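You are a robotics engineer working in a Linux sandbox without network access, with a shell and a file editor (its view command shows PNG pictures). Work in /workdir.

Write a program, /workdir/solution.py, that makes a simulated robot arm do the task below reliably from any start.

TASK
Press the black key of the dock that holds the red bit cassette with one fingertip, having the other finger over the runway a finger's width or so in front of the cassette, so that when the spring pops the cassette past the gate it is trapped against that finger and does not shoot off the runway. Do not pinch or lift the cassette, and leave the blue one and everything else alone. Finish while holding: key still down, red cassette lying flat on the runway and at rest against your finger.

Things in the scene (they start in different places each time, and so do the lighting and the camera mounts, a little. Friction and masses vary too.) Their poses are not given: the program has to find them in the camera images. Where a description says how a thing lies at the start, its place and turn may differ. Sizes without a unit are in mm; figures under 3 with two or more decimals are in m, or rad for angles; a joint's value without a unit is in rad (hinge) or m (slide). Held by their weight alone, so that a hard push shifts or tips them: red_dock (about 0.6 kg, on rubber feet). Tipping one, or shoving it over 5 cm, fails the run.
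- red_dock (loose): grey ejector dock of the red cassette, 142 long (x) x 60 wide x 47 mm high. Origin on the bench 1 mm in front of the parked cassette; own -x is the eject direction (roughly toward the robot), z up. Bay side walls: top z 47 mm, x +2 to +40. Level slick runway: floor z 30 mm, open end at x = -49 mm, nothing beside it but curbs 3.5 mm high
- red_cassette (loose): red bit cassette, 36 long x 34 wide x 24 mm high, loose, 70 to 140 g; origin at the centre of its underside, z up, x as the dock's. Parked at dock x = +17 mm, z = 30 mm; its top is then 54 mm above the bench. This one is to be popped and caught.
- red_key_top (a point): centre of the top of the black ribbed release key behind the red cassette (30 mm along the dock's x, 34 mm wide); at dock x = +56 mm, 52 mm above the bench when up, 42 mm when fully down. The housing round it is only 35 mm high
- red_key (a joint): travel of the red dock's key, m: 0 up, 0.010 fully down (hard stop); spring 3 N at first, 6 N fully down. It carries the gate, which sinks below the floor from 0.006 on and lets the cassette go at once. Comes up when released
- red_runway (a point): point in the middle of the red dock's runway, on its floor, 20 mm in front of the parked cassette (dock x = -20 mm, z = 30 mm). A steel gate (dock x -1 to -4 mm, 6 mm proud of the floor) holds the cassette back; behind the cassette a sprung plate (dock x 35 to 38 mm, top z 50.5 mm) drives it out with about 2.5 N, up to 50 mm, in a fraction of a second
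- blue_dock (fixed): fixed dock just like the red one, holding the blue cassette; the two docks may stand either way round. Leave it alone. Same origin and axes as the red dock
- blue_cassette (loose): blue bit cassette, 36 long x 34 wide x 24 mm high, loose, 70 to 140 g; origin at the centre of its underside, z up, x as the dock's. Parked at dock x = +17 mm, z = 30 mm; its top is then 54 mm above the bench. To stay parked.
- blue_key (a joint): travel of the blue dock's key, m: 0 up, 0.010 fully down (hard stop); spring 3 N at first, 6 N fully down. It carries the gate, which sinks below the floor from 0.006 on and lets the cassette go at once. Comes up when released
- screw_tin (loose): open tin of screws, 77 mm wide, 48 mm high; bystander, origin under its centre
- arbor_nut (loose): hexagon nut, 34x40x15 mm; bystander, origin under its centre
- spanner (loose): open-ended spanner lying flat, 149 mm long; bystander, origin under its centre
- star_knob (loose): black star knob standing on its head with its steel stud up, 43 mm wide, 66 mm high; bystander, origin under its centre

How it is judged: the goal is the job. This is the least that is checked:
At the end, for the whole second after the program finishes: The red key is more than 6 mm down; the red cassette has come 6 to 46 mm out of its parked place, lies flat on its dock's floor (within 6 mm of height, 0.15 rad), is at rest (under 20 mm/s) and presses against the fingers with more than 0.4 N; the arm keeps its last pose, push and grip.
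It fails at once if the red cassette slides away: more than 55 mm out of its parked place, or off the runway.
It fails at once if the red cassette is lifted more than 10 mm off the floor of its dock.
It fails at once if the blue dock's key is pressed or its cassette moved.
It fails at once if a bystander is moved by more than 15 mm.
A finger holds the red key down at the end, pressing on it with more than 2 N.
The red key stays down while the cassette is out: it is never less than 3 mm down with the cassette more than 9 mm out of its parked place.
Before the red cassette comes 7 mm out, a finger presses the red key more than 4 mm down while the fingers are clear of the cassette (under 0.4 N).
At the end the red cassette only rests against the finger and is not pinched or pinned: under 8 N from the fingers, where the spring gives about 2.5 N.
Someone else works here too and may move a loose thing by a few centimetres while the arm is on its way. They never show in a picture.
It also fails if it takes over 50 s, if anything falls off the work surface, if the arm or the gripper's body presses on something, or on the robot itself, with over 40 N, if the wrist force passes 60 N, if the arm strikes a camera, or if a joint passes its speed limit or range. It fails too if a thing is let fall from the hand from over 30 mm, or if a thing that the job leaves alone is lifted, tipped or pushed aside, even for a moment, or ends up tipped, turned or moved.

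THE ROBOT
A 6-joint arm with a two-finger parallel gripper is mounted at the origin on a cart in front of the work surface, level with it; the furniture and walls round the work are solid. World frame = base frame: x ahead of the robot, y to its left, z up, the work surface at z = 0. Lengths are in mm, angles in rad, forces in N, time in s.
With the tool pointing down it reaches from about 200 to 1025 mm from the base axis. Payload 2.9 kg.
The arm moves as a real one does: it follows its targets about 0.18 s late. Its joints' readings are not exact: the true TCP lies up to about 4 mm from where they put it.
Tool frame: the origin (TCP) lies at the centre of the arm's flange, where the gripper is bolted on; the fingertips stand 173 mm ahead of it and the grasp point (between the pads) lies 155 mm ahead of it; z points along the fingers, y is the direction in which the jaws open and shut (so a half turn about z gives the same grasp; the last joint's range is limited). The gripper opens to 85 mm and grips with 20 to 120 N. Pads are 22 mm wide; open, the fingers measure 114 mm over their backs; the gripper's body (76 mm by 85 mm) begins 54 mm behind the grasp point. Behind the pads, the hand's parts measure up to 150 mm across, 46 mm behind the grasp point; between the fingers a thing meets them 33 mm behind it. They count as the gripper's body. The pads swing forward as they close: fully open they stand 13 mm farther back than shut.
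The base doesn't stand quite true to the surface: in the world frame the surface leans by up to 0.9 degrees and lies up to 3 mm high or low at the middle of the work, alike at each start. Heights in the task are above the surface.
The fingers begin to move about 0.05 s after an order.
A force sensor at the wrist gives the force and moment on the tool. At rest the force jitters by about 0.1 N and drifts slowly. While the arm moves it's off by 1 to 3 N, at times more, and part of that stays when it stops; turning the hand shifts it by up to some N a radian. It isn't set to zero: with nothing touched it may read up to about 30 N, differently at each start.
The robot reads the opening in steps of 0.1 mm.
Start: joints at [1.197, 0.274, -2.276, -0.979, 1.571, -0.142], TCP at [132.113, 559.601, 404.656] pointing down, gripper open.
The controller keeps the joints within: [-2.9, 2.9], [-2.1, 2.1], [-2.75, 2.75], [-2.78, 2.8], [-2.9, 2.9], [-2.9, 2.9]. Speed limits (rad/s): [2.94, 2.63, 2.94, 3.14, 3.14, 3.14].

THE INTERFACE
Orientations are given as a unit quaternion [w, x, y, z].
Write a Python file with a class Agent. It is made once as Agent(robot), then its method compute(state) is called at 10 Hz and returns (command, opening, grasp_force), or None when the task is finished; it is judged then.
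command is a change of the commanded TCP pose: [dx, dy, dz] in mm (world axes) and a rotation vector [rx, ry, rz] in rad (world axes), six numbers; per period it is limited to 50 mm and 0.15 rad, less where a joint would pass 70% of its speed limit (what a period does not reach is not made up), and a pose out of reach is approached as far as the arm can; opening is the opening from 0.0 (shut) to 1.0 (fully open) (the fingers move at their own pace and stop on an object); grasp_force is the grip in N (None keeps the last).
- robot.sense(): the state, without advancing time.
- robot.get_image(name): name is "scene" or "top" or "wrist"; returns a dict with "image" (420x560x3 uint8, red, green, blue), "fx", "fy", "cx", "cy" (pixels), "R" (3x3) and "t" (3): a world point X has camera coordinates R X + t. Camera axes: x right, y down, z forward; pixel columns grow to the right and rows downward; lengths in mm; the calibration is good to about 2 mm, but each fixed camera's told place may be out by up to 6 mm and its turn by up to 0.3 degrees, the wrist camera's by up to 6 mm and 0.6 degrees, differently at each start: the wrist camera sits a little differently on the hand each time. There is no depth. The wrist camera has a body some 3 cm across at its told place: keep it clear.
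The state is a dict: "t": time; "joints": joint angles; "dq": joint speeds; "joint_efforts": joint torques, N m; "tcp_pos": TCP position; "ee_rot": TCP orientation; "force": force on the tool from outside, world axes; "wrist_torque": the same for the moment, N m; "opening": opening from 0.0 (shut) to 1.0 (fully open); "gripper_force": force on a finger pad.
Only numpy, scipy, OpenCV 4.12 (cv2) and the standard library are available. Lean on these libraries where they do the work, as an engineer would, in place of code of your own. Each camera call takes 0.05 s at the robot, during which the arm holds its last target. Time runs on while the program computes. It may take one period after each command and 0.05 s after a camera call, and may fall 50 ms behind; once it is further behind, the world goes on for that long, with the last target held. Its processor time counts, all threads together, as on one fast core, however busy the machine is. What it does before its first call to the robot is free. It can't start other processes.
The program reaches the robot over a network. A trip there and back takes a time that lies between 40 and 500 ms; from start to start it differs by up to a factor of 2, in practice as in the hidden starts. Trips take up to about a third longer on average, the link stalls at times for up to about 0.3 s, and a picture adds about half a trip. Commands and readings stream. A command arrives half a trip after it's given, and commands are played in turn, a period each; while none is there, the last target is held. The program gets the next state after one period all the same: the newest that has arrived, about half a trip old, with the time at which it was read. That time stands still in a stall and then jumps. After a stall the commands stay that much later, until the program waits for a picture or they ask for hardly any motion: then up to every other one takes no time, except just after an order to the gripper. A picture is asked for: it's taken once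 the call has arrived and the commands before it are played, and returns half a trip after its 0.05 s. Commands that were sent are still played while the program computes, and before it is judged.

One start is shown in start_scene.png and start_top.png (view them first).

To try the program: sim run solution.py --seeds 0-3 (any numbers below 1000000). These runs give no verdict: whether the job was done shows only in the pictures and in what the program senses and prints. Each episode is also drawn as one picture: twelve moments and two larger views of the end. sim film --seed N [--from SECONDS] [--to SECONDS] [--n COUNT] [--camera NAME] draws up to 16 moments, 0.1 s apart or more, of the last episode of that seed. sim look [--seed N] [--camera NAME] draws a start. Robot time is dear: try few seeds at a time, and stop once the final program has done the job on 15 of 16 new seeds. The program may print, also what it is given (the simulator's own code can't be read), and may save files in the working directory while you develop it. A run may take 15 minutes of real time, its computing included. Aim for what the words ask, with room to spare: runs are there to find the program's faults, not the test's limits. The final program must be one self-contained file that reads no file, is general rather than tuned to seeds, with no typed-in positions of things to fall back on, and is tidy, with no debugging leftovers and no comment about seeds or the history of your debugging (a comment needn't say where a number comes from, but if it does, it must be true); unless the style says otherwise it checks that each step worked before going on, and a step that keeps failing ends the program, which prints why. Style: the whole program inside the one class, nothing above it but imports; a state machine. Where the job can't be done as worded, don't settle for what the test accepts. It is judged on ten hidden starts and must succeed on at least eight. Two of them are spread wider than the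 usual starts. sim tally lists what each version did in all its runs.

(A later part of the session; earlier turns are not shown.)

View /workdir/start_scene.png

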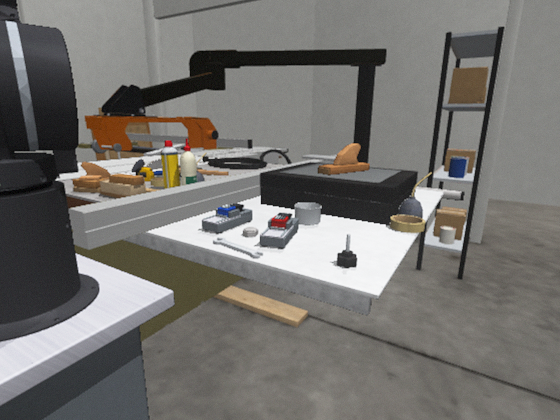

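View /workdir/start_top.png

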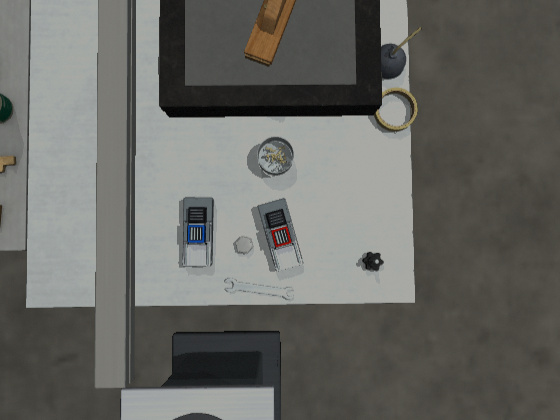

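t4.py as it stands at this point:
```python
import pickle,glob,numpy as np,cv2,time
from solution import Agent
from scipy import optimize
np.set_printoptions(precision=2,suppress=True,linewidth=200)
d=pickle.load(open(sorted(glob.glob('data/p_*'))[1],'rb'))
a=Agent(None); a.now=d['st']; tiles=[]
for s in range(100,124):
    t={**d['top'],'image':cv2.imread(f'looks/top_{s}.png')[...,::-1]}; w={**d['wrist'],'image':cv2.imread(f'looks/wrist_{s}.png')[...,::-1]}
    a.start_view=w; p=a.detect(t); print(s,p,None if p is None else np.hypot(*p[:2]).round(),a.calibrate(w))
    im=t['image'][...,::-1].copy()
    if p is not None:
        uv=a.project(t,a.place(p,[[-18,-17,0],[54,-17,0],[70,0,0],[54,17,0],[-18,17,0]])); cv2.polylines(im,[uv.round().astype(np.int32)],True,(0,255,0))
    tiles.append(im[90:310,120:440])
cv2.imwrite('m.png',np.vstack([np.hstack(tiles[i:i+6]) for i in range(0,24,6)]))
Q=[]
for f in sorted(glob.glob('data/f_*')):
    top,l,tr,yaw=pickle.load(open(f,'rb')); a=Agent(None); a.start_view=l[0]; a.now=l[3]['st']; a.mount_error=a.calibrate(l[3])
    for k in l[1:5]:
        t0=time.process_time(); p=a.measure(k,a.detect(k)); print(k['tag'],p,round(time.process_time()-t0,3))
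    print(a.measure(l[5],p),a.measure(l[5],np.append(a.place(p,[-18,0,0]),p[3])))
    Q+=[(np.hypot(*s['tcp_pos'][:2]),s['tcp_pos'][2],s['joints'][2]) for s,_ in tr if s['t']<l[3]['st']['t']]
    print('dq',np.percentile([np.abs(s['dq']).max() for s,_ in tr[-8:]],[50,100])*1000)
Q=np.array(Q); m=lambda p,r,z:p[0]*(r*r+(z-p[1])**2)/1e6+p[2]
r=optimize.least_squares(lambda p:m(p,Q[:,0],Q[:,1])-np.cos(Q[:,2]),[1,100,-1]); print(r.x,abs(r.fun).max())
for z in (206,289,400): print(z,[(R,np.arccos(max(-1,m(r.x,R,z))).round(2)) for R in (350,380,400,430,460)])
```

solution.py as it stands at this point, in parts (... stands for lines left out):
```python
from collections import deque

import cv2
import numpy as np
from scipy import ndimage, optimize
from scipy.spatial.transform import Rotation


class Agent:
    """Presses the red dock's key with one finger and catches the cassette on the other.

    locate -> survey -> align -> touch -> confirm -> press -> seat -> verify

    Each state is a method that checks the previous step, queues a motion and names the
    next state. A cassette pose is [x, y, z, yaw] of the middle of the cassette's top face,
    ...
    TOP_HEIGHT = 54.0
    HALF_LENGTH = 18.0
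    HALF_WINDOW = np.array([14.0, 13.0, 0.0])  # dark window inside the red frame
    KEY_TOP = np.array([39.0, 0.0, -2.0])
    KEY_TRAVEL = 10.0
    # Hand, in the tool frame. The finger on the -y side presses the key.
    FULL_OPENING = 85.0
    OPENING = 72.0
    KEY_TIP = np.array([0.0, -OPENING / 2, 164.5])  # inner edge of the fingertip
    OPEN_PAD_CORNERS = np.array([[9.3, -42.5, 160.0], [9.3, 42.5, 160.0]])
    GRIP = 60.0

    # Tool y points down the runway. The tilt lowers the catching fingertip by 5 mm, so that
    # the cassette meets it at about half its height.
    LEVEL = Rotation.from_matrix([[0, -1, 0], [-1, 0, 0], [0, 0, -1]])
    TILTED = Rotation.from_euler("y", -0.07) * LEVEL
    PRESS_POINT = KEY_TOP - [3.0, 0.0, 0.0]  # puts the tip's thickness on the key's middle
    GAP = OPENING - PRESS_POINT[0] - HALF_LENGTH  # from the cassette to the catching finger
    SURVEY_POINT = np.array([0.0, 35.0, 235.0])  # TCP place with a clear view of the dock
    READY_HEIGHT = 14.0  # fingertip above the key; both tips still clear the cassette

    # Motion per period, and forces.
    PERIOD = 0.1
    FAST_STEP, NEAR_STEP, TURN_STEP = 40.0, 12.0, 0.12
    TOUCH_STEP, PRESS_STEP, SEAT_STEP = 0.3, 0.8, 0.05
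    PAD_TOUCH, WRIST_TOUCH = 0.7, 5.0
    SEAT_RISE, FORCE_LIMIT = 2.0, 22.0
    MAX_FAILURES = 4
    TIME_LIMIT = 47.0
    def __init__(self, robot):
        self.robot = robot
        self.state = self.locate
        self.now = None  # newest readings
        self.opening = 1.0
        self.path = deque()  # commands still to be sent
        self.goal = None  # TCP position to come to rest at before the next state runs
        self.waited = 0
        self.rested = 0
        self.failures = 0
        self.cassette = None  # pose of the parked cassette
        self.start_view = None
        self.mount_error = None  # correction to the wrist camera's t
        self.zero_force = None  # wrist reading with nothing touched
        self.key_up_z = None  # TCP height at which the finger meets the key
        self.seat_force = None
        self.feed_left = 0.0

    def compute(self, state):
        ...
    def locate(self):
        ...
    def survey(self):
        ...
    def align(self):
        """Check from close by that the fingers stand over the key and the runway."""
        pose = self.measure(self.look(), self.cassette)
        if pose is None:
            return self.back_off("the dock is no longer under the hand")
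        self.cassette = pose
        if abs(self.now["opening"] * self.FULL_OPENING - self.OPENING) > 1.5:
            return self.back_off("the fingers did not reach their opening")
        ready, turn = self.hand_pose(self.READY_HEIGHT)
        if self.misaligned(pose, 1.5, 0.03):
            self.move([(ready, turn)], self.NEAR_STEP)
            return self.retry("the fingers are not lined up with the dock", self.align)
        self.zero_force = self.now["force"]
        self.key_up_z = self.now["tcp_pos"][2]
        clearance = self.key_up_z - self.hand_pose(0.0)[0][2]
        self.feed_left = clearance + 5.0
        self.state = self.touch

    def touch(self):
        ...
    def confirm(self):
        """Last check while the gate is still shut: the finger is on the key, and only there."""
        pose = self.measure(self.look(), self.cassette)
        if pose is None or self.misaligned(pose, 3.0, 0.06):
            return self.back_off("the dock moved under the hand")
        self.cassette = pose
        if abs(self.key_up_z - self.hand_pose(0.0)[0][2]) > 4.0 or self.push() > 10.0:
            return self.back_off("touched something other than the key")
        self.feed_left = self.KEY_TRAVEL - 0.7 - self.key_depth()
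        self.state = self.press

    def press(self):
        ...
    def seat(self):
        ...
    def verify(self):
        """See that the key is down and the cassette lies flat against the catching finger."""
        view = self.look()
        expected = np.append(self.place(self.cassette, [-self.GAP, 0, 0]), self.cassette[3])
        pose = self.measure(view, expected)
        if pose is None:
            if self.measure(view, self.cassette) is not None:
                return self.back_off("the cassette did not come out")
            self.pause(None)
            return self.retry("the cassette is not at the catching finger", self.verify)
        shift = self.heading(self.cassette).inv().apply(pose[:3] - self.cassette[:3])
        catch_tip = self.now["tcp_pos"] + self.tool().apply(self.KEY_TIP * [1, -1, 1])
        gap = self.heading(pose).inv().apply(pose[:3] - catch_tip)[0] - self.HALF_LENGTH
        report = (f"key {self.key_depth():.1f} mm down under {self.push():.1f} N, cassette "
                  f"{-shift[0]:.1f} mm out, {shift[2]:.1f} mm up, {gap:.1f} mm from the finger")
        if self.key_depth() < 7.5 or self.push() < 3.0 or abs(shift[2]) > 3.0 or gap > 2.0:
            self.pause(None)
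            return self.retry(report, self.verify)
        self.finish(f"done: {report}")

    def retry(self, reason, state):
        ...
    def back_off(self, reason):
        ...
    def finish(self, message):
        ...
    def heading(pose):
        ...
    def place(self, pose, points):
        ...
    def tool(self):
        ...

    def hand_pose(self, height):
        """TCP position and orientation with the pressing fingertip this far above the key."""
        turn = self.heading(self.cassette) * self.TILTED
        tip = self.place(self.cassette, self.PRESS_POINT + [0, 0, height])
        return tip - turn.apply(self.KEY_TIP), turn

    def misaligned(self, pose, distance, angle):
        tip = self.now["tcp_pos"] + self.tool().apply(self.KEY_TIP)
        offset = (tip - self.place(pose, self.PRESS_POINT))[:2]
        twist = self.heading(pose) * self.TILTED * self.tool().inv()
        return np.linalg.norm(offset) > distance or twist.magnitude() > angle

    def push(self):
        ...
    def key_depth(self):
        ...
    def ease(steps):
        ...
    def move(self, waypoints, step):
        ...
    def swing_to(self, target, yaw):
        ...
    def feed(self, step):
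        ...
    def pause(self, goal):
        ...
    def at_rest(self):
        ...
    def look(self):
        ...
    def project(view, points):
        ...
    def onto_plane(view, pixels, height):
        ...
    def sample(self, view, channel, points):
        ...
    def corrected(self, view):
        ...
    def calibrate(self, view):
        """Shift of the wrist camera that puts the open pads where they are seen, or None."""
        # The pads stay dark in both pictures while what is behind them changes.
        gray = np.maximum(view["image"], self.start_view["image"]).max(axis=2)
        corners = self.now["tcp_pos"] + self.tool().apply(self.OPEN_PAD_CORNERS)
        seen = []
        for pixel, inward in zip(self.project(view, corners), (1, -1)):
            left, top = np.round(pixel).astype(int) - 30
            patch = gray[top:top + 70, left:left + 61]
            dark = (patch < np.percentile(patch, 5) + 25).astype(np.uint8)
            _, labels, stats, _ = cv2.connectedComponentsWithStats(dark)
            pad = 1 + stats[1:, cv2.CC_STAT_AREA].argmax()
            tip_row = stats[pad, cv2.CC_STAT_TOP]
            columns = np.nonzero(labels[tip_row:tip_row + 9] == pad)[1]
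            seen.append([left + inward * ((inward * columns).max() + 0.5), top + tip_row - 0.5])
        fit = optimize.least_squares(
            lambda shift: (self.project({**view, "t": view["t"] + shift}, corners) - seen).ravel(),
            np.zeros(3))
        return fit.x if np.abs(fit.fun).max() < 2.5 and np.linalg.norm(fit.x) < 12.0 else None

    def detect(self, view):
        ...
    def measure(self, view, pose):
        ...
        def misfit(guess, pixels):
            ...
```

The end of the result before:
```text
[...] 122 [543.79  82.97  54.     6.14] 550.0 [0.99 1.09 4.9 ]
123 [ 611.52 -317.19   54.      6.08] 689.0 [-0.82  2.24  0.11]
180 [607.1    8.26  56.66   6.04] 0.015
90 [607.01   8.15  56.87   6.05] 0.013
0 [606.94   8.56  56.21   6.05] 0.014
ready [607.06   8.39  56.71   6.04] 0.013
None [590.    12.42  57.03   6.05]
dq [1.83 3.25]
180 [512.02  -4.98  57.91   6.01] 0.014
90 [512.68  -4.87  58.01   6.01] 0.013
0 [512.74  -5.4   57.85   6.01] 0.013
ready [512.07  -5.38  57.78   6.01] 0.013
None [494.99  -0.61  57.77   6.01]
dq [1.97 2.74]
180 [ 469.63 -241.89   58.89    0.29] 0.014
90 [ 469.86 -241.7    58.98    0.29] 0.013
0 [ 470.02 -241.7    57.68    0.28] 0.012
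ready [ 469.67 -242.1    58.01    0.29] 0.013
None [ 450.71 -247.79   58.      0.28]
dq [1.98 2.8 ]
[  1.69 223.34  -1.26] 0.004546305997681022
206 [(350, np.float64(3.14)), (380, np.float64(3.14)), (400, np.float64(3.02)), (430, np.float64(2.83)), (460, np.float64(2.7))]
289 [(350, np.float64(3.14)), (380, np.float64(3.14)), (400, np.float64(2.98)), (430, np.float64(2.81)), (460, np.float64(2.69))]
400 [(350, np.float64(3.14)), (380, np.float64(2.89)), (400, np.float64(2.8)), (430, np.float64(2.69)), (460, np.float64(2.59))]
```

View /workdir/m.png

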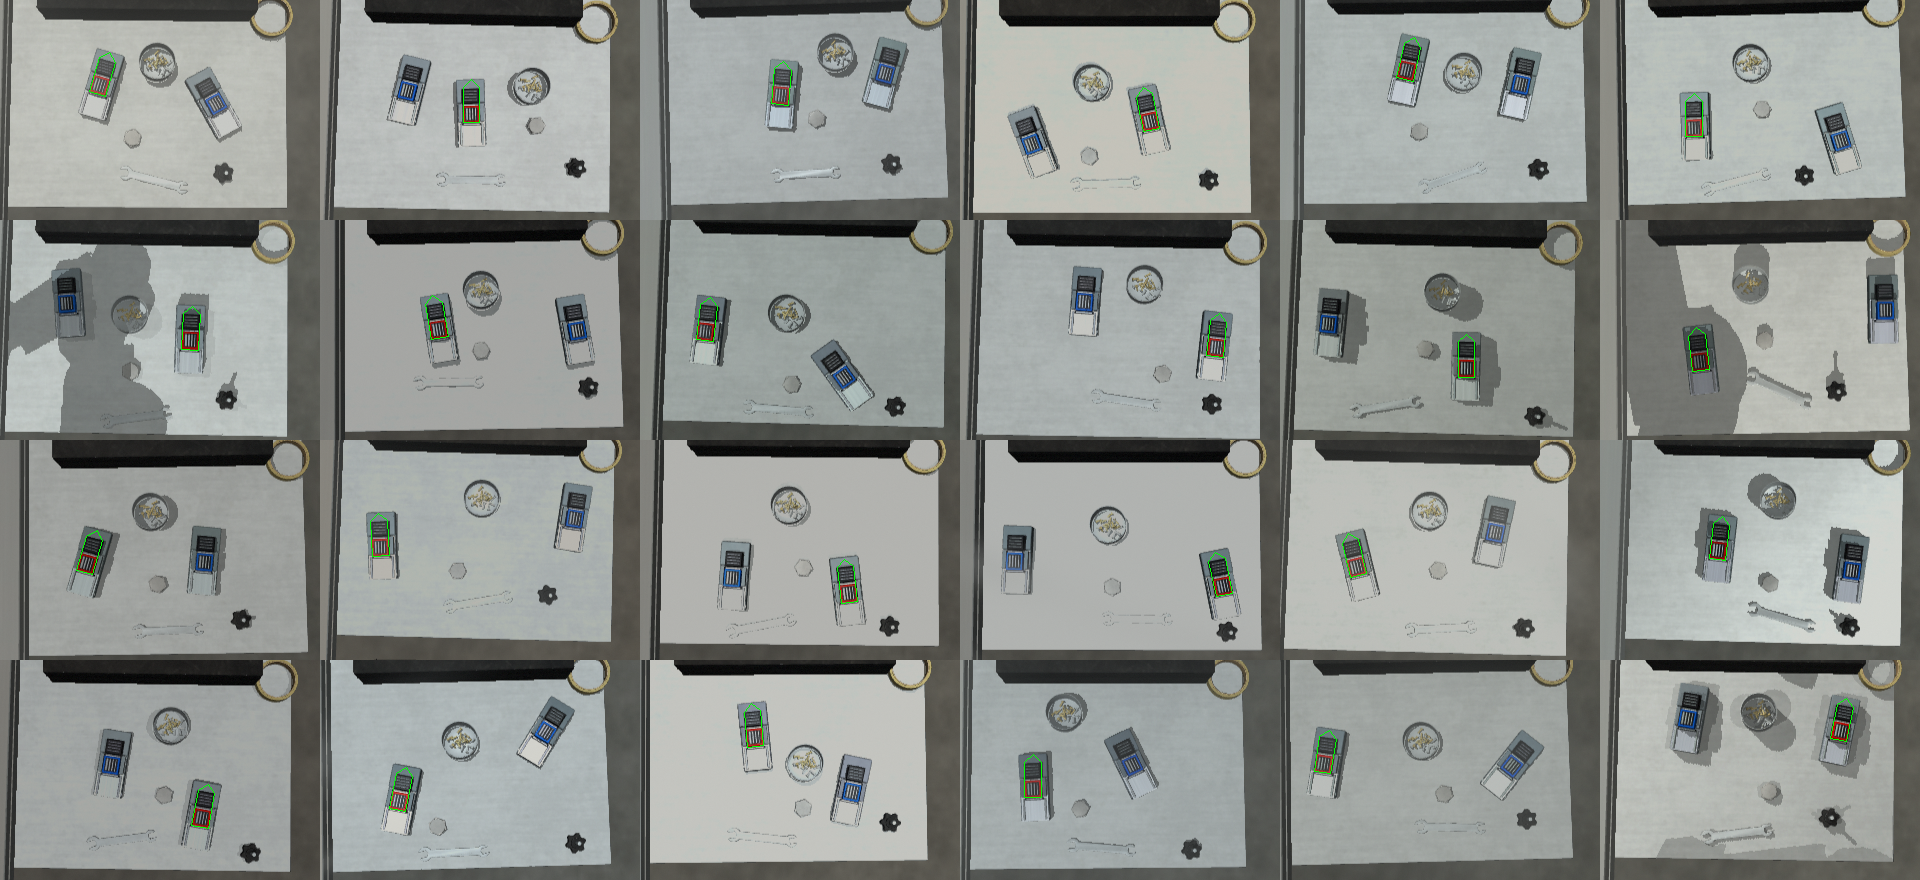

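```bash
cd /workdir; cat > t5.py <<'E'
import pickle,glob,numpy as np
from scipy import optimize
from scipy.spatial.transform import Rotation as Rot
np.set_printoptions(precision=3,suppress=True,linewidth=200)
S=[s for f in glob.glob('data/f_*') for s,_ in pickle.load(open(f,'rb'))[2]]
q=np.array([s['joints'] for s in S]);P=np.array([s['tcp_pos'] for s in S]);Z=np.array([Rot.from_quat(np.roll(s['ee_rot'],-1)).apply([0,0,1]) for s in S])
def fk(p,q):
    a=q[:,1];b=a-q[:,2];c=b+q[:,3]
    return p[0]*np.sin(a)+p[1]*np.sin(b)+p[2]*np.sin(c),p[3]+p[0]*np.cos(a)+p[1]*np.cos(b)+p[2]*np.cos(c)
def res(p):
    W=P-p[4]*Z; r,z=fk(p,q)
    return np.r_[W[:,0]*np.cos(q[:,0])+W[:,1]*np.sin(q[:,0])-r,W[:,2]-z,-W[:,0]*np.sin(q[:,0])+W[:,1]*np.cos(q[:,0])-p[5]]
r=optimize.least_squares(res,[500,500,100,200,100,80]);p=r.x;print(p,abs(r.fun).max())
for e in (2.75,2.72):
  a=np.linspace(-.2,1.6,500);Q=np.c_[a*0,a,a*0-e,np.pi/2-a-e];R,z=fk(p,Q)
  print(e,[(zz,np.hypot(np.interp(-zz,-(z-p[4]),R),p[5]).round()) for zz in (200,230,260,290,340,404)])
E
python3 t5.py; sim run solution.py --seeds 111; sim run solution.py --seeds 115-116
```

```text
[458.04 366.68 240.66 321.53  53.5   81.52] 3.410605131648481e-13
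2.75 [(200, np.float64(419.0)), (230, np.float64(428.0)), (260, np.float64(432.0)), (290, np.float64(431.0)), (340, np.float64(418.0)), (404, np.float64(373.0))]
2.72 [(200, np.float64(430.0)), (230, np.float64(439.0)), (260, np.float64(442.0)), (290, np.float64(441.0)), (340, np.float64(429.0)), (404, np.float64(388.0))]
seed 111: ran (24.01 s)
  peaks (forces smoothed over 0.04 s; joint_speed as a share of its limit): {'wrist_N': 10.06, 'joint_speed': 0.28}
  printed:
    done: key 10.5 mm down under 9.4 N, cassette 17.3 mm out, -0.0 mm up, -0.3 mm from the finger
seed 111 drawn, picture: /workdir/pics/film_10_111.png
1 run
seed 115: ran (24.61 s)
  peaks (forces smoothed over 0.04 s; joint_speed as a share of its limit): {'wrist_N': 11.08, 'joint_speed': 0.24}
  printed:
    done: key 10.6 mm down under 10.5 N, cassette 17.7 mm out, 0.0 mm up, -0.5 mm from the finger
seed 116: ran (22.69 s)
  peaks (forces smoothed over 0.04 s; joint_speed as a share of its limit): {'wrist_N': 10.42, 'joint_speed': 0.26}
  printed:
    done: key 10.4 mm down under 10.0 N, cassette 18.1 mm out, 0.2 mm up, -0.5 mm from the finger
seed 115 drawn, picture: /workdir/pics/film_12_115.png
seed 116 drawn, picture: /workdir/pics/film_12_116.png
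2 run
```

View /workdir/pics/film_12_116.png

```bash
cd /workdir; sim film --seed 116 --from 16.5 --to 20 --n 16 --camera wrist
```

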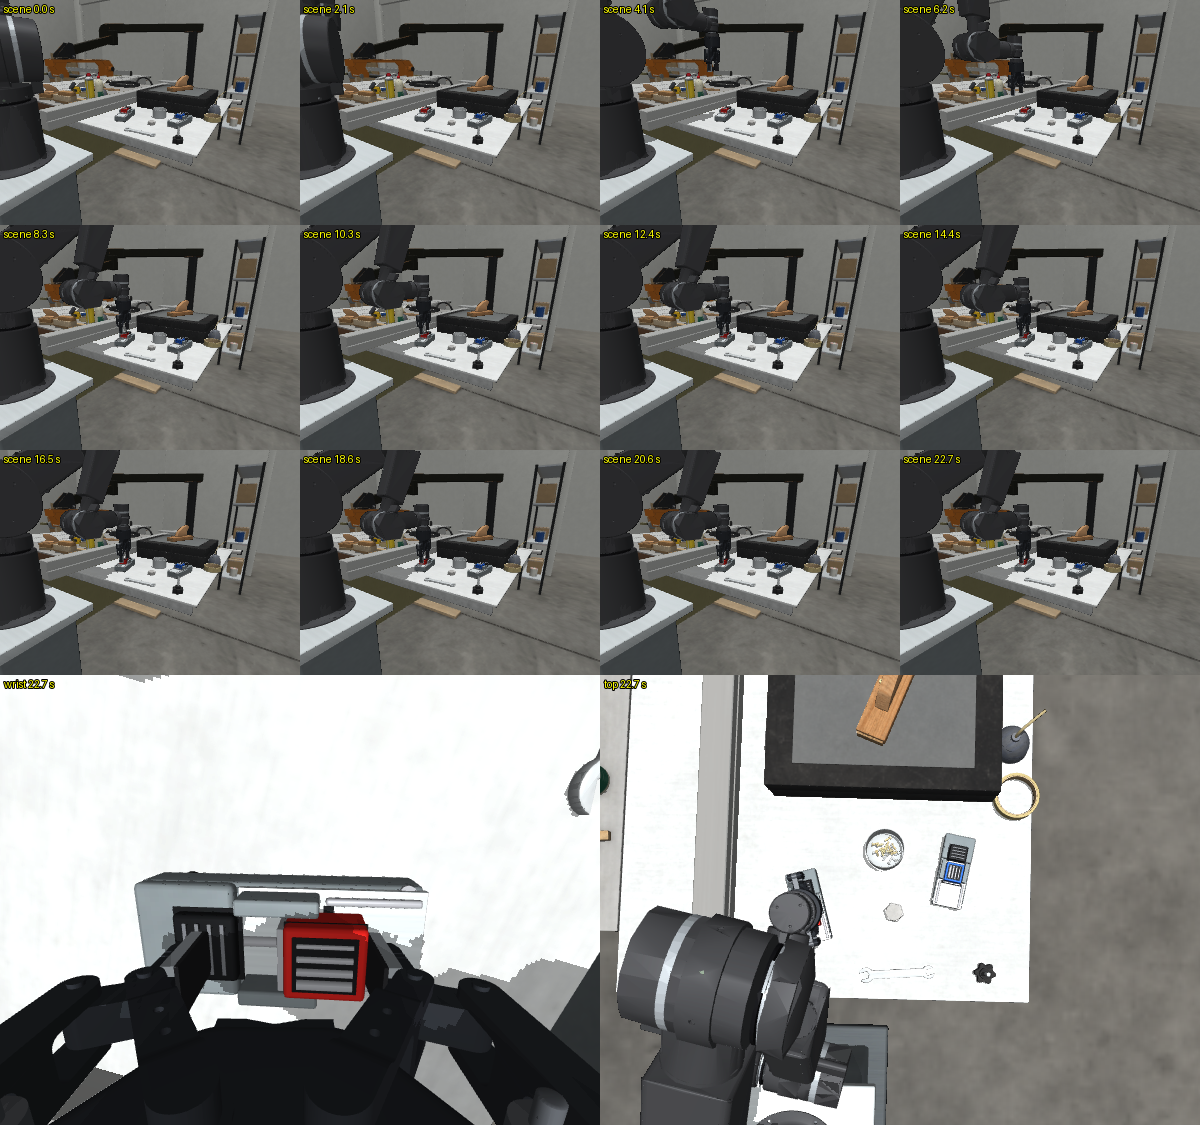

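```text
picture: /workdir/pics/part_0_116.png
```

View /workdir/pics/part_0_116.png

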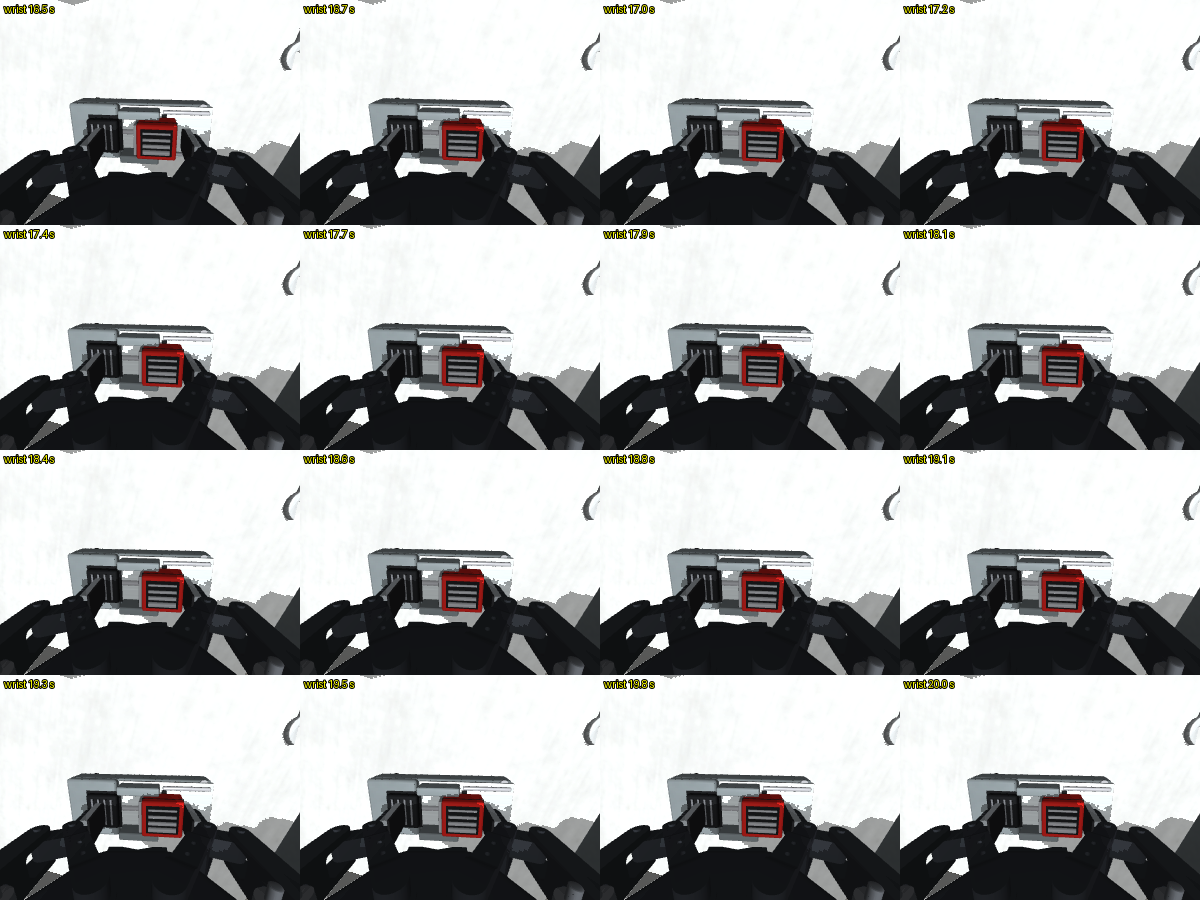

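```bash
cd /workdir; python3 - <<'E'
s=open('solution.py').read()
def rep(a,b):
    global s
    assert s.count(a)==1,a
    s=s.replace(a,b)
rep('''    # Tool y points down the runway. The tilt lowers the catching fingertip by 5 mm, so that
    # the cassette meets it at about half its height.
''','''    # Tool y points down the runway. The tilt lowers the catching fingertip by 5 mm, so that
    # the cassette meets it at about half its height. It also draws the wrist toward the base,
    # so it is given up where the elbow cannot fold that far.
''')
rep('''    TILTED = Rotation.from_euler("y", -0.07) * LEVEL
''','''    TILT = 0.07
    WRIST_TO_TIP, MIN_WRIST_RADIUS = 218.0, 435.0
''')
rep('''        turn = self.heading(self.cassette) * self.TILTED
''','''        room = np.linalg.norm(self.cassette[:2]) - self.MIN_WRIST_RADIUS
        tilt = np.clip(room / self.WRIST_TO_TIP, 0.0, self.TILT)
        turn = self.heading(self.cassette) * Rotation.from_euler("y", -tilt) * self.LEVEL
''')
rep('''    def misaligned(self, pose, distance, angle):
''','''    def caught_pose(self):
        return np.append(self.place(self.cassette, [-self.GAP, 0, 0]), self.cassette[3])

    def misaligned(self, distance, angle):
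''')
rep('''self.place(pose, self.PRESS_POINT))[:2]
        twist = self.heading(pose) * self.TILTED * self.tool().inv()
''','''self.place(self.cassette, self.PRESS_POINT))[:2]
        twist = self.hand_pose(0.0)[1] * self.tool().inv()
''')
rep("self.misaligned(pose, 1.5, 0.03)","self.misaligned(1.5, 0.03)")
rep('''        """Last check while the gate is still shut: the finger is on the key, and only there."""
        pose = self.measure(self.look(), self.cassette)
        if pose is None or self.misaligned(pose, 3.0, 0.06):
            return self.back_off("the dock moved under the hand")
        self.cassette = pose
        if abs(self.key_up_z - self.hand_pose(0.0)[0][2]) > 4.0 or self.push() > 10.0:
            return self.back_off("touched something other than the key")
''','''        """Last check before the gate opens: the finger is on the key, and only there."""
        view = self.look()
        already_out = self.key_depth() > 4.5 and self.measure(view, self.caught_pose()) is not None
        if not already_out:
            pose = self.measure(view, self.cassette)
            if pose is None:
                return self.back_off("the dock is no longer under the hand")
            self.cassette = pose
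            if self.misaligned(3.0, 0.06):
                return self.back_off("the fingers are not lined up with the dock")
            if abs(self.key_up_z - self.hand_pose(0.0)[0][2]) > 4.0 or self.push() > 10.0:
                return self.back_off("touched something other than the key")
''')
rep('''        expected = np.append(self.place(self.cassette, [-self.GAP, 0, 0]), self.cassette[3])
        pose = self.measure(view, expected)
''','''        pose = self.measure(view, self.caught_pose())
''')
rep('''        self.cassette = None  # pose of the parked cassette
''','''        self.cassette = None  # pose of the parked cassette
''')
open('solution.py','w').write(s)
E
cat > mk.py <<'E'
import sys
s=open('solution.py').read().replace('class Agent:','class Base:')
s+='''
class Agent(Base):
    MODE=%r
    def __init__(s,r):
        super().__init__(r); s.last=None; s.n=0; s.f=set(); np.set_printoptions(precision=2,suppress=True)
        if 'flat' in s.MODE: s.TILT=0.0
    def compute(s,st):
        name=s.state.__name__; r=super().compute(st)
        new=s.state.__name__ if s.state else None
        if new!=name:
            print(round(s.now['t'],1),name,'->',new,s.cassette,'q3 %%.2f q6 %%.2f'%%tuple(s.now['joints'][[2,5]]),'pad %%.1f'%%s.now['gripper_force'],
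              '' if s.key_up_z is None else 'depth %%.1f push %%.1f zerr %%.1f'%%(s.key_depth(),s.push(),s.key_up_z-s.hand_pose(0)[0][2]))
        return r
    def detect(s,v):
        p=super().detect(v); s.n+=1
        if s.n==1 and 'shift' in s.MODE: p=p+[35,-40,0,.2]
        if s.n==1 and 'early' in s.MODE: pass
        return p
    def align(s):
        if 'lose' in s.MODE and 'a' not in s.f: s.f.add('a'); s.cassette=s.cassette+[25,20,0,0]
        super().align()
    def confirm(s):
        if 'late' in s.MODE and 'c' not in s.f: s.f.add('c'); s.cassette=s.cassette+[-20,25,0,0]
        super().confirm()
''' % sys.argv[1]
open('dev.py','w').write(s)
E
python3 mk.py flat,shift; sim run dev.py --seeds 122; python3 mk.py lose,late; sim run dev.py --seeds 119;  python3 mk.py none; sim run dev.py --seeds 106-107
```

```text
seed 122: ran (22.96 s)
  peaks (forces smoothed over 0.04 s; joint_speed as a share of its limit): {'wrist_N': 11.82, 'joint_speed': 0.21}
  printed:
    0.0 locate -> survey [556.42   9.73  54.     6.32] q3 -2.28 q6 -0.14 pad 0.0 
    6.9 survey -> align [529.58  53.67  57.17   6.11] q3 -2.40 q6 1.47 pad 0.0 
    9.3 align -> touch [529.47  53.72  57.51   6.12] q3 -2.46 q6 1.69 pad 0.0 depth 0.0 push 0.0 zerr 13.1
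    14.3 touch -> confirm [529.47  53.72  57.51   6.12] q3 -2.46 q6 1.69 pad 1.4 depth 0.2 push 3.3 zerr 0.3
    15.7 confirm -> press [529.43  53.61  57.64   6.12] q3 -2.46 q6 1.69 pad 1.6 depth 1.4 push 3.4 zerr 0.2
    16.8 press -> seat [529.43  53.61  57.64   6.12] q3 -2.46 q6 1.69 pad 2.2 depth 6.6 push 3.6 zerr 0.2
    20.1 seat -> verify [529.43  53.61  57.64   6.12] q3 -2.45 q6 1.69 pad 4.7 depth 10.2 push 7.7 zerr 0.2
    done: key 10.4 mm down under 11.5 N, cassette 18.1 mm out, -0.6 mm up, -0.3 mm from the finger
    21.6 verify -> None [529.43  53.61  57.64   6.12] q3 -2.45 q6 1.69 pad 6.5 depth 10.4 push 11.5 zerr 0.2
seed 122 drawn, picture: /workdir/pics/film_13_122.png
1 run
seed 119: ran (42.35 s)
  peaks (forces smoothed over 0.04 s; joint_speed as a share of its limit): {'wrist_N': 9.84, 'joint_speed': 0.28}
  printed:
    0.0 locate -> survey [465.71 -13.18  54.     6.06] q3 -2.28 q6 -0.14 pad 0.0 
    7.4 survey -> align [467.22 -17.4   57.85   6.08] q3 -2.63 q6 1.66 pad 0.0 
    retrying: the dock is no longer under the hand
    9.8 align -> survey [492.22   2.6   57.85   6.08] q3 -2.67 q6 1.56 pad 0.0 
    12.6 survey -> align [467.19 -17.41  57.98   6.08] q3 -2.55 q6 1.69 pad 0.0 
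    15.4 align -> touch [466.85 -17.87  58.09   6.07] q3 -2.67 q6 1.56 pad 0.0 depth 0.0 push 0.0 zerr 13.8
    20.8 touch -> confirm [466.85 -17.87  58.09   6.07] q3 -2.66 q6 1.56 pad 1.0 depth 0.2 push 2.1 zerr -0.2
    retrying: the dock is no longer under the hand
    22.2 confirm -> survey [446.85   7.13  58.09   6.07] q3 -2.66 q6 1.56 pad 1.6 depth 1.7 push 3.4 zerr -0.9
    25.3 survey -> align [467.32 -17.19  57.84   6.08] q3 -2.68 q6 1.69 pad 0.0 depth -75.7 push -0.0 zerr 0.1
    28.1 align -> touch [466.88 -17.88  58.03   6.07] q3 -2.67 q6 1.57 pad 0.0 depth 0.0 push 0.0 zerr 13.5
    33.4 touch -> confirm [466.88 -17.88  58.03   6.07] q3 -2.66 q6 1.57 pad 1.4 depth 0.2 push 3.1 zerr -0.2
    34.8 confirm -> press [466.83 -18.03  58.11   6.07] q3 -2.66 q6 1.57 pad 1.5 depth 1.6 push 3.2 zerr -0.3
    35.9 press -> seat [466.83 -18.03  58.11   6.07] q3 -2.65 q6 1.57 pad 2.2 depth 6.4 push 4.2 zerr -0.3
    39.5 seat -> verify [466.83 -18.03  58.11   6.07] q3 -2.65 q6 1.57 pad 4.8 depth 10.3 push 7.8 zerr -0.3
    done: key 10.4 mm down under 9.4 N, cassette 17.9 mm out, 0.2 mm up, -0.3 mm from the finger
    40.9 verify -> None [466.83 -18.03  58.11   6.07] q3 -2.65 q6 1.57 pad 5.6 depth 10.4 push 9.4 zerr -0.3
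seed 119 drawn, picture: /workdir/pics/film_14_119.png
1 run
seed 106: ran (28.82 s)
  peaks (forces smoothed over 0.04 s; joint_speed as a share of its limit): {'wrist_N': 10.27, 'joint_speed': 0.23}
  printed:
    0.0 locate -> survey [ 511.06 -254.76   54.      6.24] q3 -2.28 q6 -0.14 pad 0.0 
    retrying: cannot make out the fingertips
    retrying: cannot make out the fingertips
    10.2 survey -> align [ 518.   -251.77   59.08    6.28] q3 -2.32 q6 1.16 pad 0.0 
    retrying: the fingers are not lined up with the dock
    14.8 align -> touch [ 516.52 -251.74   57.39    6.27] q3 -2.38 q6 0.97 pad 0.0 depth 0.0 push 0.0 zerr 14.5
    20.0 touch -> confirm [ 516.52 -251.74   57.39    6.27] q3 -2.37 q6 0.97 pad 0.8 depth 0.3 push 1.5 zerr 1.0
    21.4 confirm -> press [ 516.43 -251.63   57.2     6.27] q3 -2.37 q6 0.97 pad 1.6 depth 1.7 push 3.4 zerr 1.2
    22.5 press -> seat [ 516.43 -251.63   57.2     6.27] q3 -2.37 q6 0.97 pad 3.5 depth 7.2 push 5.6 zerr 1.2
    26.2 seat -> verify [ 516.43 -251.63   57.2     6.27] q3 -2.36 q6 0.97 pad 4.9 depth 10.6 push 8.5 zerr 1.2
    done: key 10.7 mm down under 9.7 N, cassette 18.0 mm out, -0.2 mm up, -0.3 mm from the finger
    27.5 verify -> None [ 516.43 -251.63   57.2     6.27] q3 -2.36 q6 0.97 pad 5.6 depth 10.7 push 9.7 zerr 1.2
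seed 107: ran (22.5 s)
  peaks (forces smoothed over 0.04 s; joint_speed as a share of its limit): {'wrist_N': 8.88, 'joint_speed': 0.22}
  printed:
    0.0 locate -> survey [530.94 -80.92  54.     0.15] q3 -2.28 q6 -0.14 pad 0.0 
    6.7 survey -> align [533.34 -75.08  57.73   0.16] q3 -2.48 q6 1.18 pad 0.0 
    8.9 align -> touch [532.38 -74.86  56.82   0.16] q3 -2.48 q6 1.11 pad 0.0 depth 0.0 push 0.0 zerr 15.1
    14.1 touch -> confirm [532.38 -74.86  56.82   0.16] q3 -2.47 q6 1.11 pad 1.4 depth 0.2 push 2.9 zerr 0.9
    15.4 confirm -> press [532.26 -74.82  56.95   0.16] q3 -2.47 q6 1.11 pad 1.6 depth 1.3 push 3.1 zerr 0.8
    16.5 press -> seat [532.26 -74.82  56.95   0.16] q3 -2.47 q6 1.11 pad 4.0 depth 6.7 push 6.1 zerr 0.8
    19.8 seat -> verify [532.26 -74.82  56.95   0.16] q3 -2.46 q6 1.11 pad 4.8 depth 10.4 push 8.0 zerr 0.8
    done: key 10.4 mm down under 8.6 N, cassette 17.0 mm out, -0.1 mm up, -0.3 mm from the finger
    21.1 verify -> None [532.26 -74.82  56.95   0.16] q3 -2.46 q6 1.11 pad 5.2 depth 10.4 push 8.6 zerr 0.8
seed 106 drawn, picture: /workdir/pics/film_16_106.png
seed 107 drawn, picture: /workdir/pics/film_16_107.png
2 run
```

```bash
cd /workdir; python3 mk.py none; cat >> dev.py <<'E'
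    def calibrate(s,v):
        import pickle
        r=super().calibrate(v); s.k=getattr(s,'k',0)+1
        pickle.dump((s.start_view,v,s.now),open('/workdir/data/c_%d_%d.pkl'%(abs(v['t'][0])*100,s.k),'wb')); print(r)
        if r is not None: s.finish('stop')
        return r
    def survey(s):
        super().survey()
        if s.mount_error is not None: s.state=None
E
sim run dev.py --seeds 106; python3 -c "
import cv2,numpy as np,pickle,glob
rows=[]
for f in sorted(glob.glob('data/c_*'),key=lambda f:f[-5]):
    a,b,_=pickle.load(open(f,'rb'))
    rows.append(np.hstack([cv2.resize(i[200:360,120:440,::-1],None,fx=2,fy=2,interpolation=0) for i in (a['image'],b['image'],np.maximum(a['image'],b['image']))]))
cv2.imwrite('m.png',np.vstack(rows))"
```

View /workdir/m.png

```text
seed 106: ran (11.58 s)
  peaks (forces smoothed over 0.04 s; joint_speed as a share of its limit): {'wrist_N': 1.18, 'joint_speed': 0.23}
  printed:
    0.0 locate -> survey [ 511.06 -254.76   54.      6.24] q3 -2.28 q6 -0.14 pad 0.0 
    None
    retrying: cannot make out the fingertips
    None
    retrying: cannot make out the fingertips
    [ 0.64  1.27 -1.43]
    stop
    10.2 survey -> None [ 518.   -251.77   59.08    6.28] q3 -2.32 q6 1.16 pad 0.0 
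seed 106 drawn, picture: /workdir/pics/film_17_106.png
1 run
```

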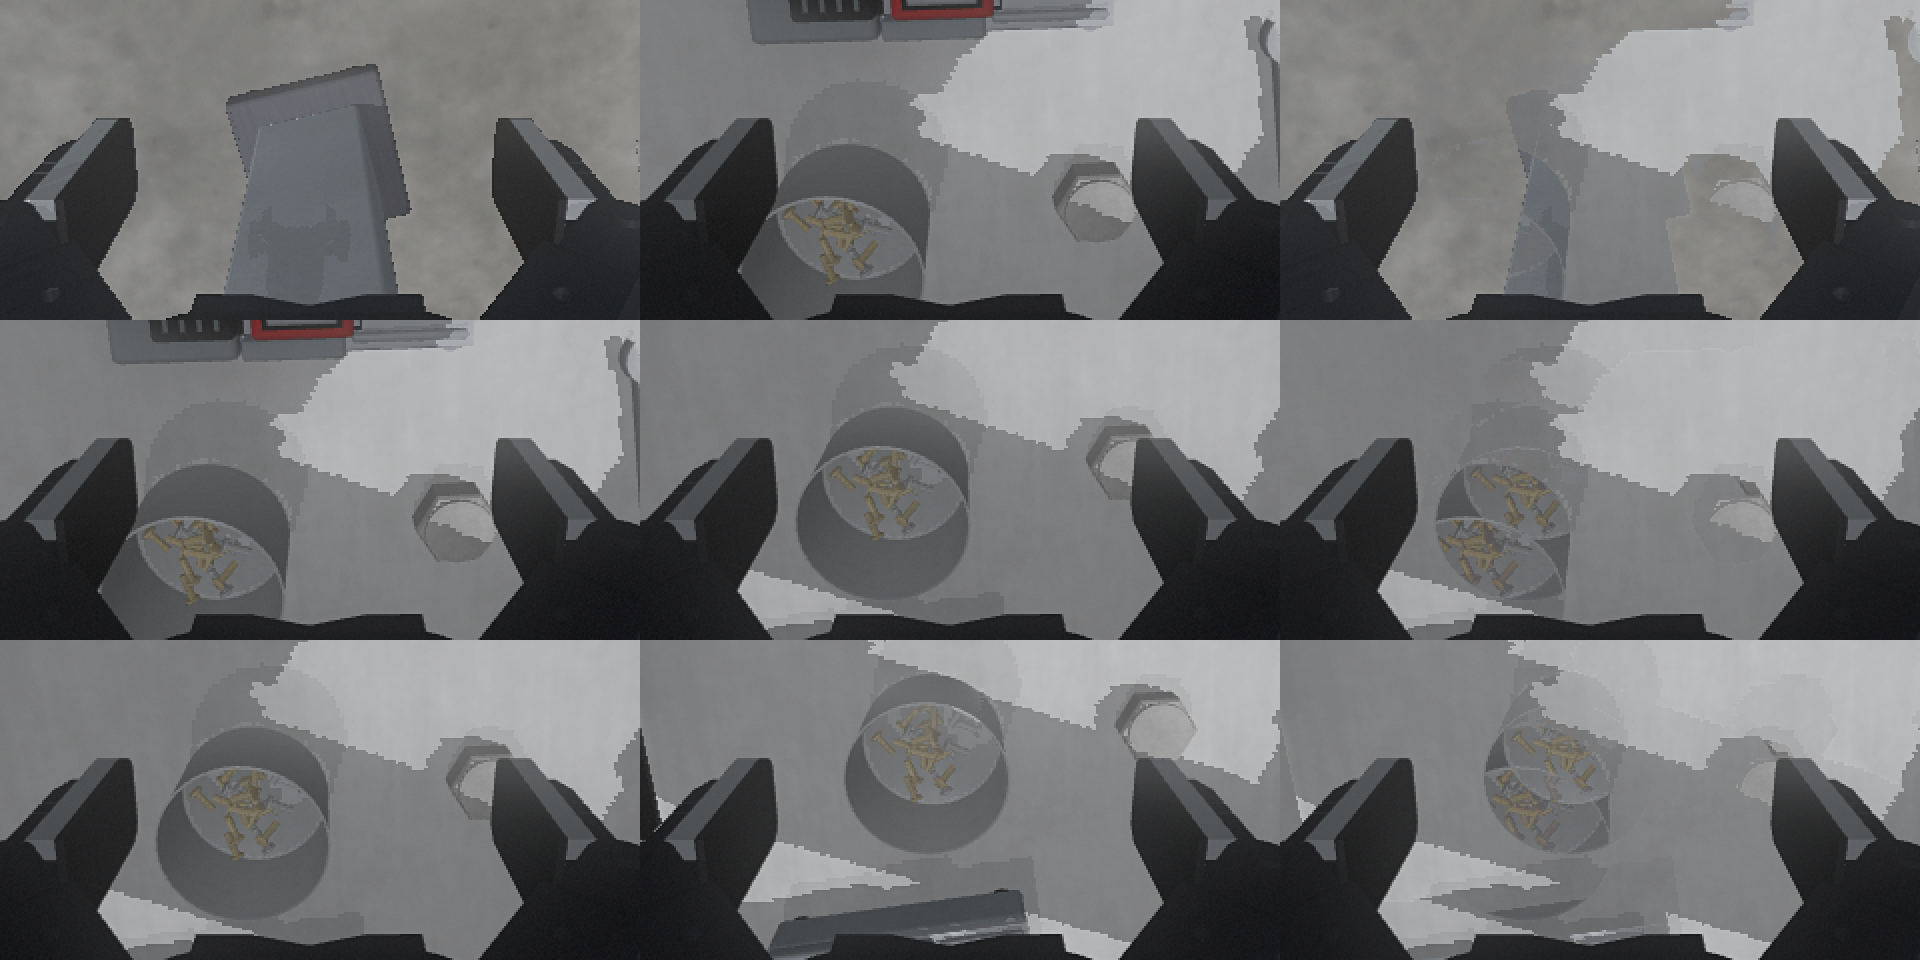

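```bash
cd /workdir; cp solution.py old.py; python3 - <<'E'
s=open('solution.py').read()
a=s.index('            patch = gray[top:top + 70'); b=s.index('            seen.append(')
s=s[:a]+'''            patch = gray[top:top + 70, left:left + 61].copy()
            dark = (patch < np.percentile(patch, 5) + 20).astype(np.uint8)
            middle = cv2.minMaxLoc(cv2.distanceTransform(np.pad(dark, 1), cv2.DIST_L2, 3)[1:, 1:])[3]
            # Growing out to the nearest step in brightness is not misled by glare.
            pad = cv2.floodFill(patch, None, middle, 0, 10, 10, 4 | cv2.FLOODFILL_MASK_ONLY)[2]
            rows, columns = np.nonzero(pad[1:-1, 1:-1])
            tip_row = rows.min()
            columns = columns[rows < tip_row + 9]
'''+s[b:]
open('solution.py','w').write(s)
E
cat > t6.py <<'E'
import pickle,glob,numpy as np,cv2
import solution,old
np.set_printoptions(precision=1,suppress=True,linewidth=200)
d=pickle.load(open(sorted(glob.glob('data/p_*'))[1],'rb'))
T=[pickle.load(open(f,'rb')) for f in glob.glob('data/c_*')]
for f in sorted(glob.glob('data/f_*')):
    l=pickle.load(open(f,'rb'))[1]; T+=[(l[0],k,k['st']) for k in l[1:4]]
for s in range(100,124):
    w={**d['wrist'],'image':cv2.imread(f'looks/wrist_{s}.png')[...,::-1]}; T.append((w,w,d['st']))
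v,u=np.mgrid[:420,:560]
for a0,v0,st in T:
    o=[]
    for M,g in ((old,0),(solution,0),(solution,.3),(solution,.5)):
        al=(g*np.exp(-((u-350)**2+(v-230)**2)/2/60**2))[...,None]
        a=M.Agent(None); a.now=st; a.start_view=a0
        o.append(a.calibrate({**v0,'image':(v0['image']*(1-al)+255*al).astype(np.uint8)}))
    print(*o)
E
python3 t6.py
```

```text
None [ 0.8  0.5 -0.7] [ 0.8  0.5 -0.7] [ 0.8  0.5 -0.7]
[ 0.6  1.3 -1.4] [ 0.9  0.7 -0.7] [ 0.6  0.3 -1.4] None
None [ 0.6  0.3 -1.5] [ 0.6  0.3 -1.5] [ 0.6  0.3 -1.5]
[1.1 4.7 3.2] [0.8 4.5 2.4] [0.8 4.5 2.4] [0.8 4.5 2.4]
[1.  4.7 3.2] [0.8 4.6 2.4] [0.8 4.6 2.4] [0.8 4.6 2.4]
[1.  4.7 3.2] [0.8 4.6 2.4] [0.8 4.6 2.4] [0.8 4.6 2.4]
[1.9 4.3 0.5] [ 1.7  4.2 -0.3] [ 2.   4.1 -1.1] [ 1.7  4.2 -0.3]
[1.8 4.3 0.9] [1.5 4.1 0.1] [1.5 4.1 0.1] [1.5 4.1 0.1]
[1.8 4.3 0.9] [ 1.8  4.  -0.7] [ 1.8  4.  -0.7] [ 1.8  4.  -0.7]
[-3.9  3.1  0.8] [-4.1  3.2 -0. ] [-4.1  3.2 -0. ] None
[-3.9  3.1  0.9] [-4.1  2.9  0.1] [-4.1  2.9  0.1] [-4.1  2.9  0.1]
[-3.9  3.1  0.9] [-4.1  3.2  0.1] [-4.1  3.2  0.1] [-4.1  3.2  0.1]
[-0.7  4.6  2.5] [-0.7  4.6  2.5] [-0.7  4.6  2.5] [-0.7  4.6  2.5]
[0.3 3.6 0.9] [0.1 3.4 0.1] [0.1 3.4 0.1] [0.1 3.4 0.1]
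[-0.7 -3.5  5.7] [-1.  -2.9  6.6] [-0.7 -3.2  5.7] [-0.7 -3.2  5.7]
[2.7 2.9 2.5] [2.5 2.7 1.7] [2.5 2.7 1.7] [2.5 2.7 1.7]
[-1.6  3.6  0.9] [-1.6  3.6  0.9] [-1.6  3.6  0.9] [-1.6  3.6  0.9]
[ 5.1 -0.2  0.9] [ 4.8 -0.4  0.1] [ 4.8 -0.4  0.1] [ 4.8 -0.4  0.1]
[0.6 0.6 0.1] [0.6 0.6 0.1] [0.6 0.6 0.1] [0.6 0.6 0.1]
[ 1.2 -0.   4.1] [ 1.  -0.1  3.3] [ 1.  -0.1  3.3] [ 1.  -0.1  3.3]
[-0.7  3.7  5.7] [-1.   3.5  4.9] [-1.   3.5  4.9] [-1.   3.5  4.9]
[ 5.6 -0.7  0.9] [ 5.3 -0.8  0.1] [ 5.3 -0.8  0.1] [ 5.3 -0.8  0.1]
[0.1 4.8 0.1] [-0.1  4.7 -0.7] [-0.1  4.7 -0.7] [-0.1  4.7 -0.7]
[1.  2.5 1.7] [1.  2.5 1.7] [1.  2.5 1.7] [1.  2.5 1.7]
[ 3.4 -0.1  0.1] [ 3.2 -0.2 -0.7] [ 3.2 -0.2 -0.7] [ 3.2 -0.2 -0.7]
[ 0.6 -4.6  0.1] [ 0.4 -4.7 -0.7] [ 0.4 -4.7 -0.7] [ 0.4 -4.7 -0.7]
[0.  1.3 4.9] [-0.2  1.4  4.1] [-0.2  1.4  4.1] [-0.2  1.4  4.1]
[-0.3 -3.7  7.4] [-0.5 -3.6  6.6] [-0.5 -3.8  6.6] [-0.5 -3.8  6.6]
[-3.3 -4.7  1.7] [-3.5 -4.8  0.9] [-3.5 -4.8  0.9] [-3.5 -4.8  0.9]
[ 0.2 -3.2  5.7] [ 0.  -3.3  4.9] [ 0.  -3.3  4.9] [ 0.  -3.3  4.9]
[-1.9 -0.9  3.3] [-2.1 -1.   2.5] [-2.1 -1.   2.5] [-2.1 -1.   2.5]
[1.3 6.9 0.9] [1.1 6.7 0.1] [1.1 6.7 0.1] [1.1 6.7 0.1]
[-2.9 -0.9  3.3] [-3.1 -1.   2.5] [-3.1 -1.   2.5] [-3.1 -1.   2.5]
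[ 3.4 -2.5 -1.4] [ 3.2 -2.6 -2.2] [ 3.2 -2.6 -2.2] [ 3.2 -2.6 -2.2]
[1.  1.1 4.9] [0.8 1.  4.1] [0.8 1.  4.1] [0.8 1.  4.1]
[-0.8  2.2  0.1] [-0.8  2.2  0.1] [-0.8  2.2  0.1] [-0.8  2.2  0.1]
```

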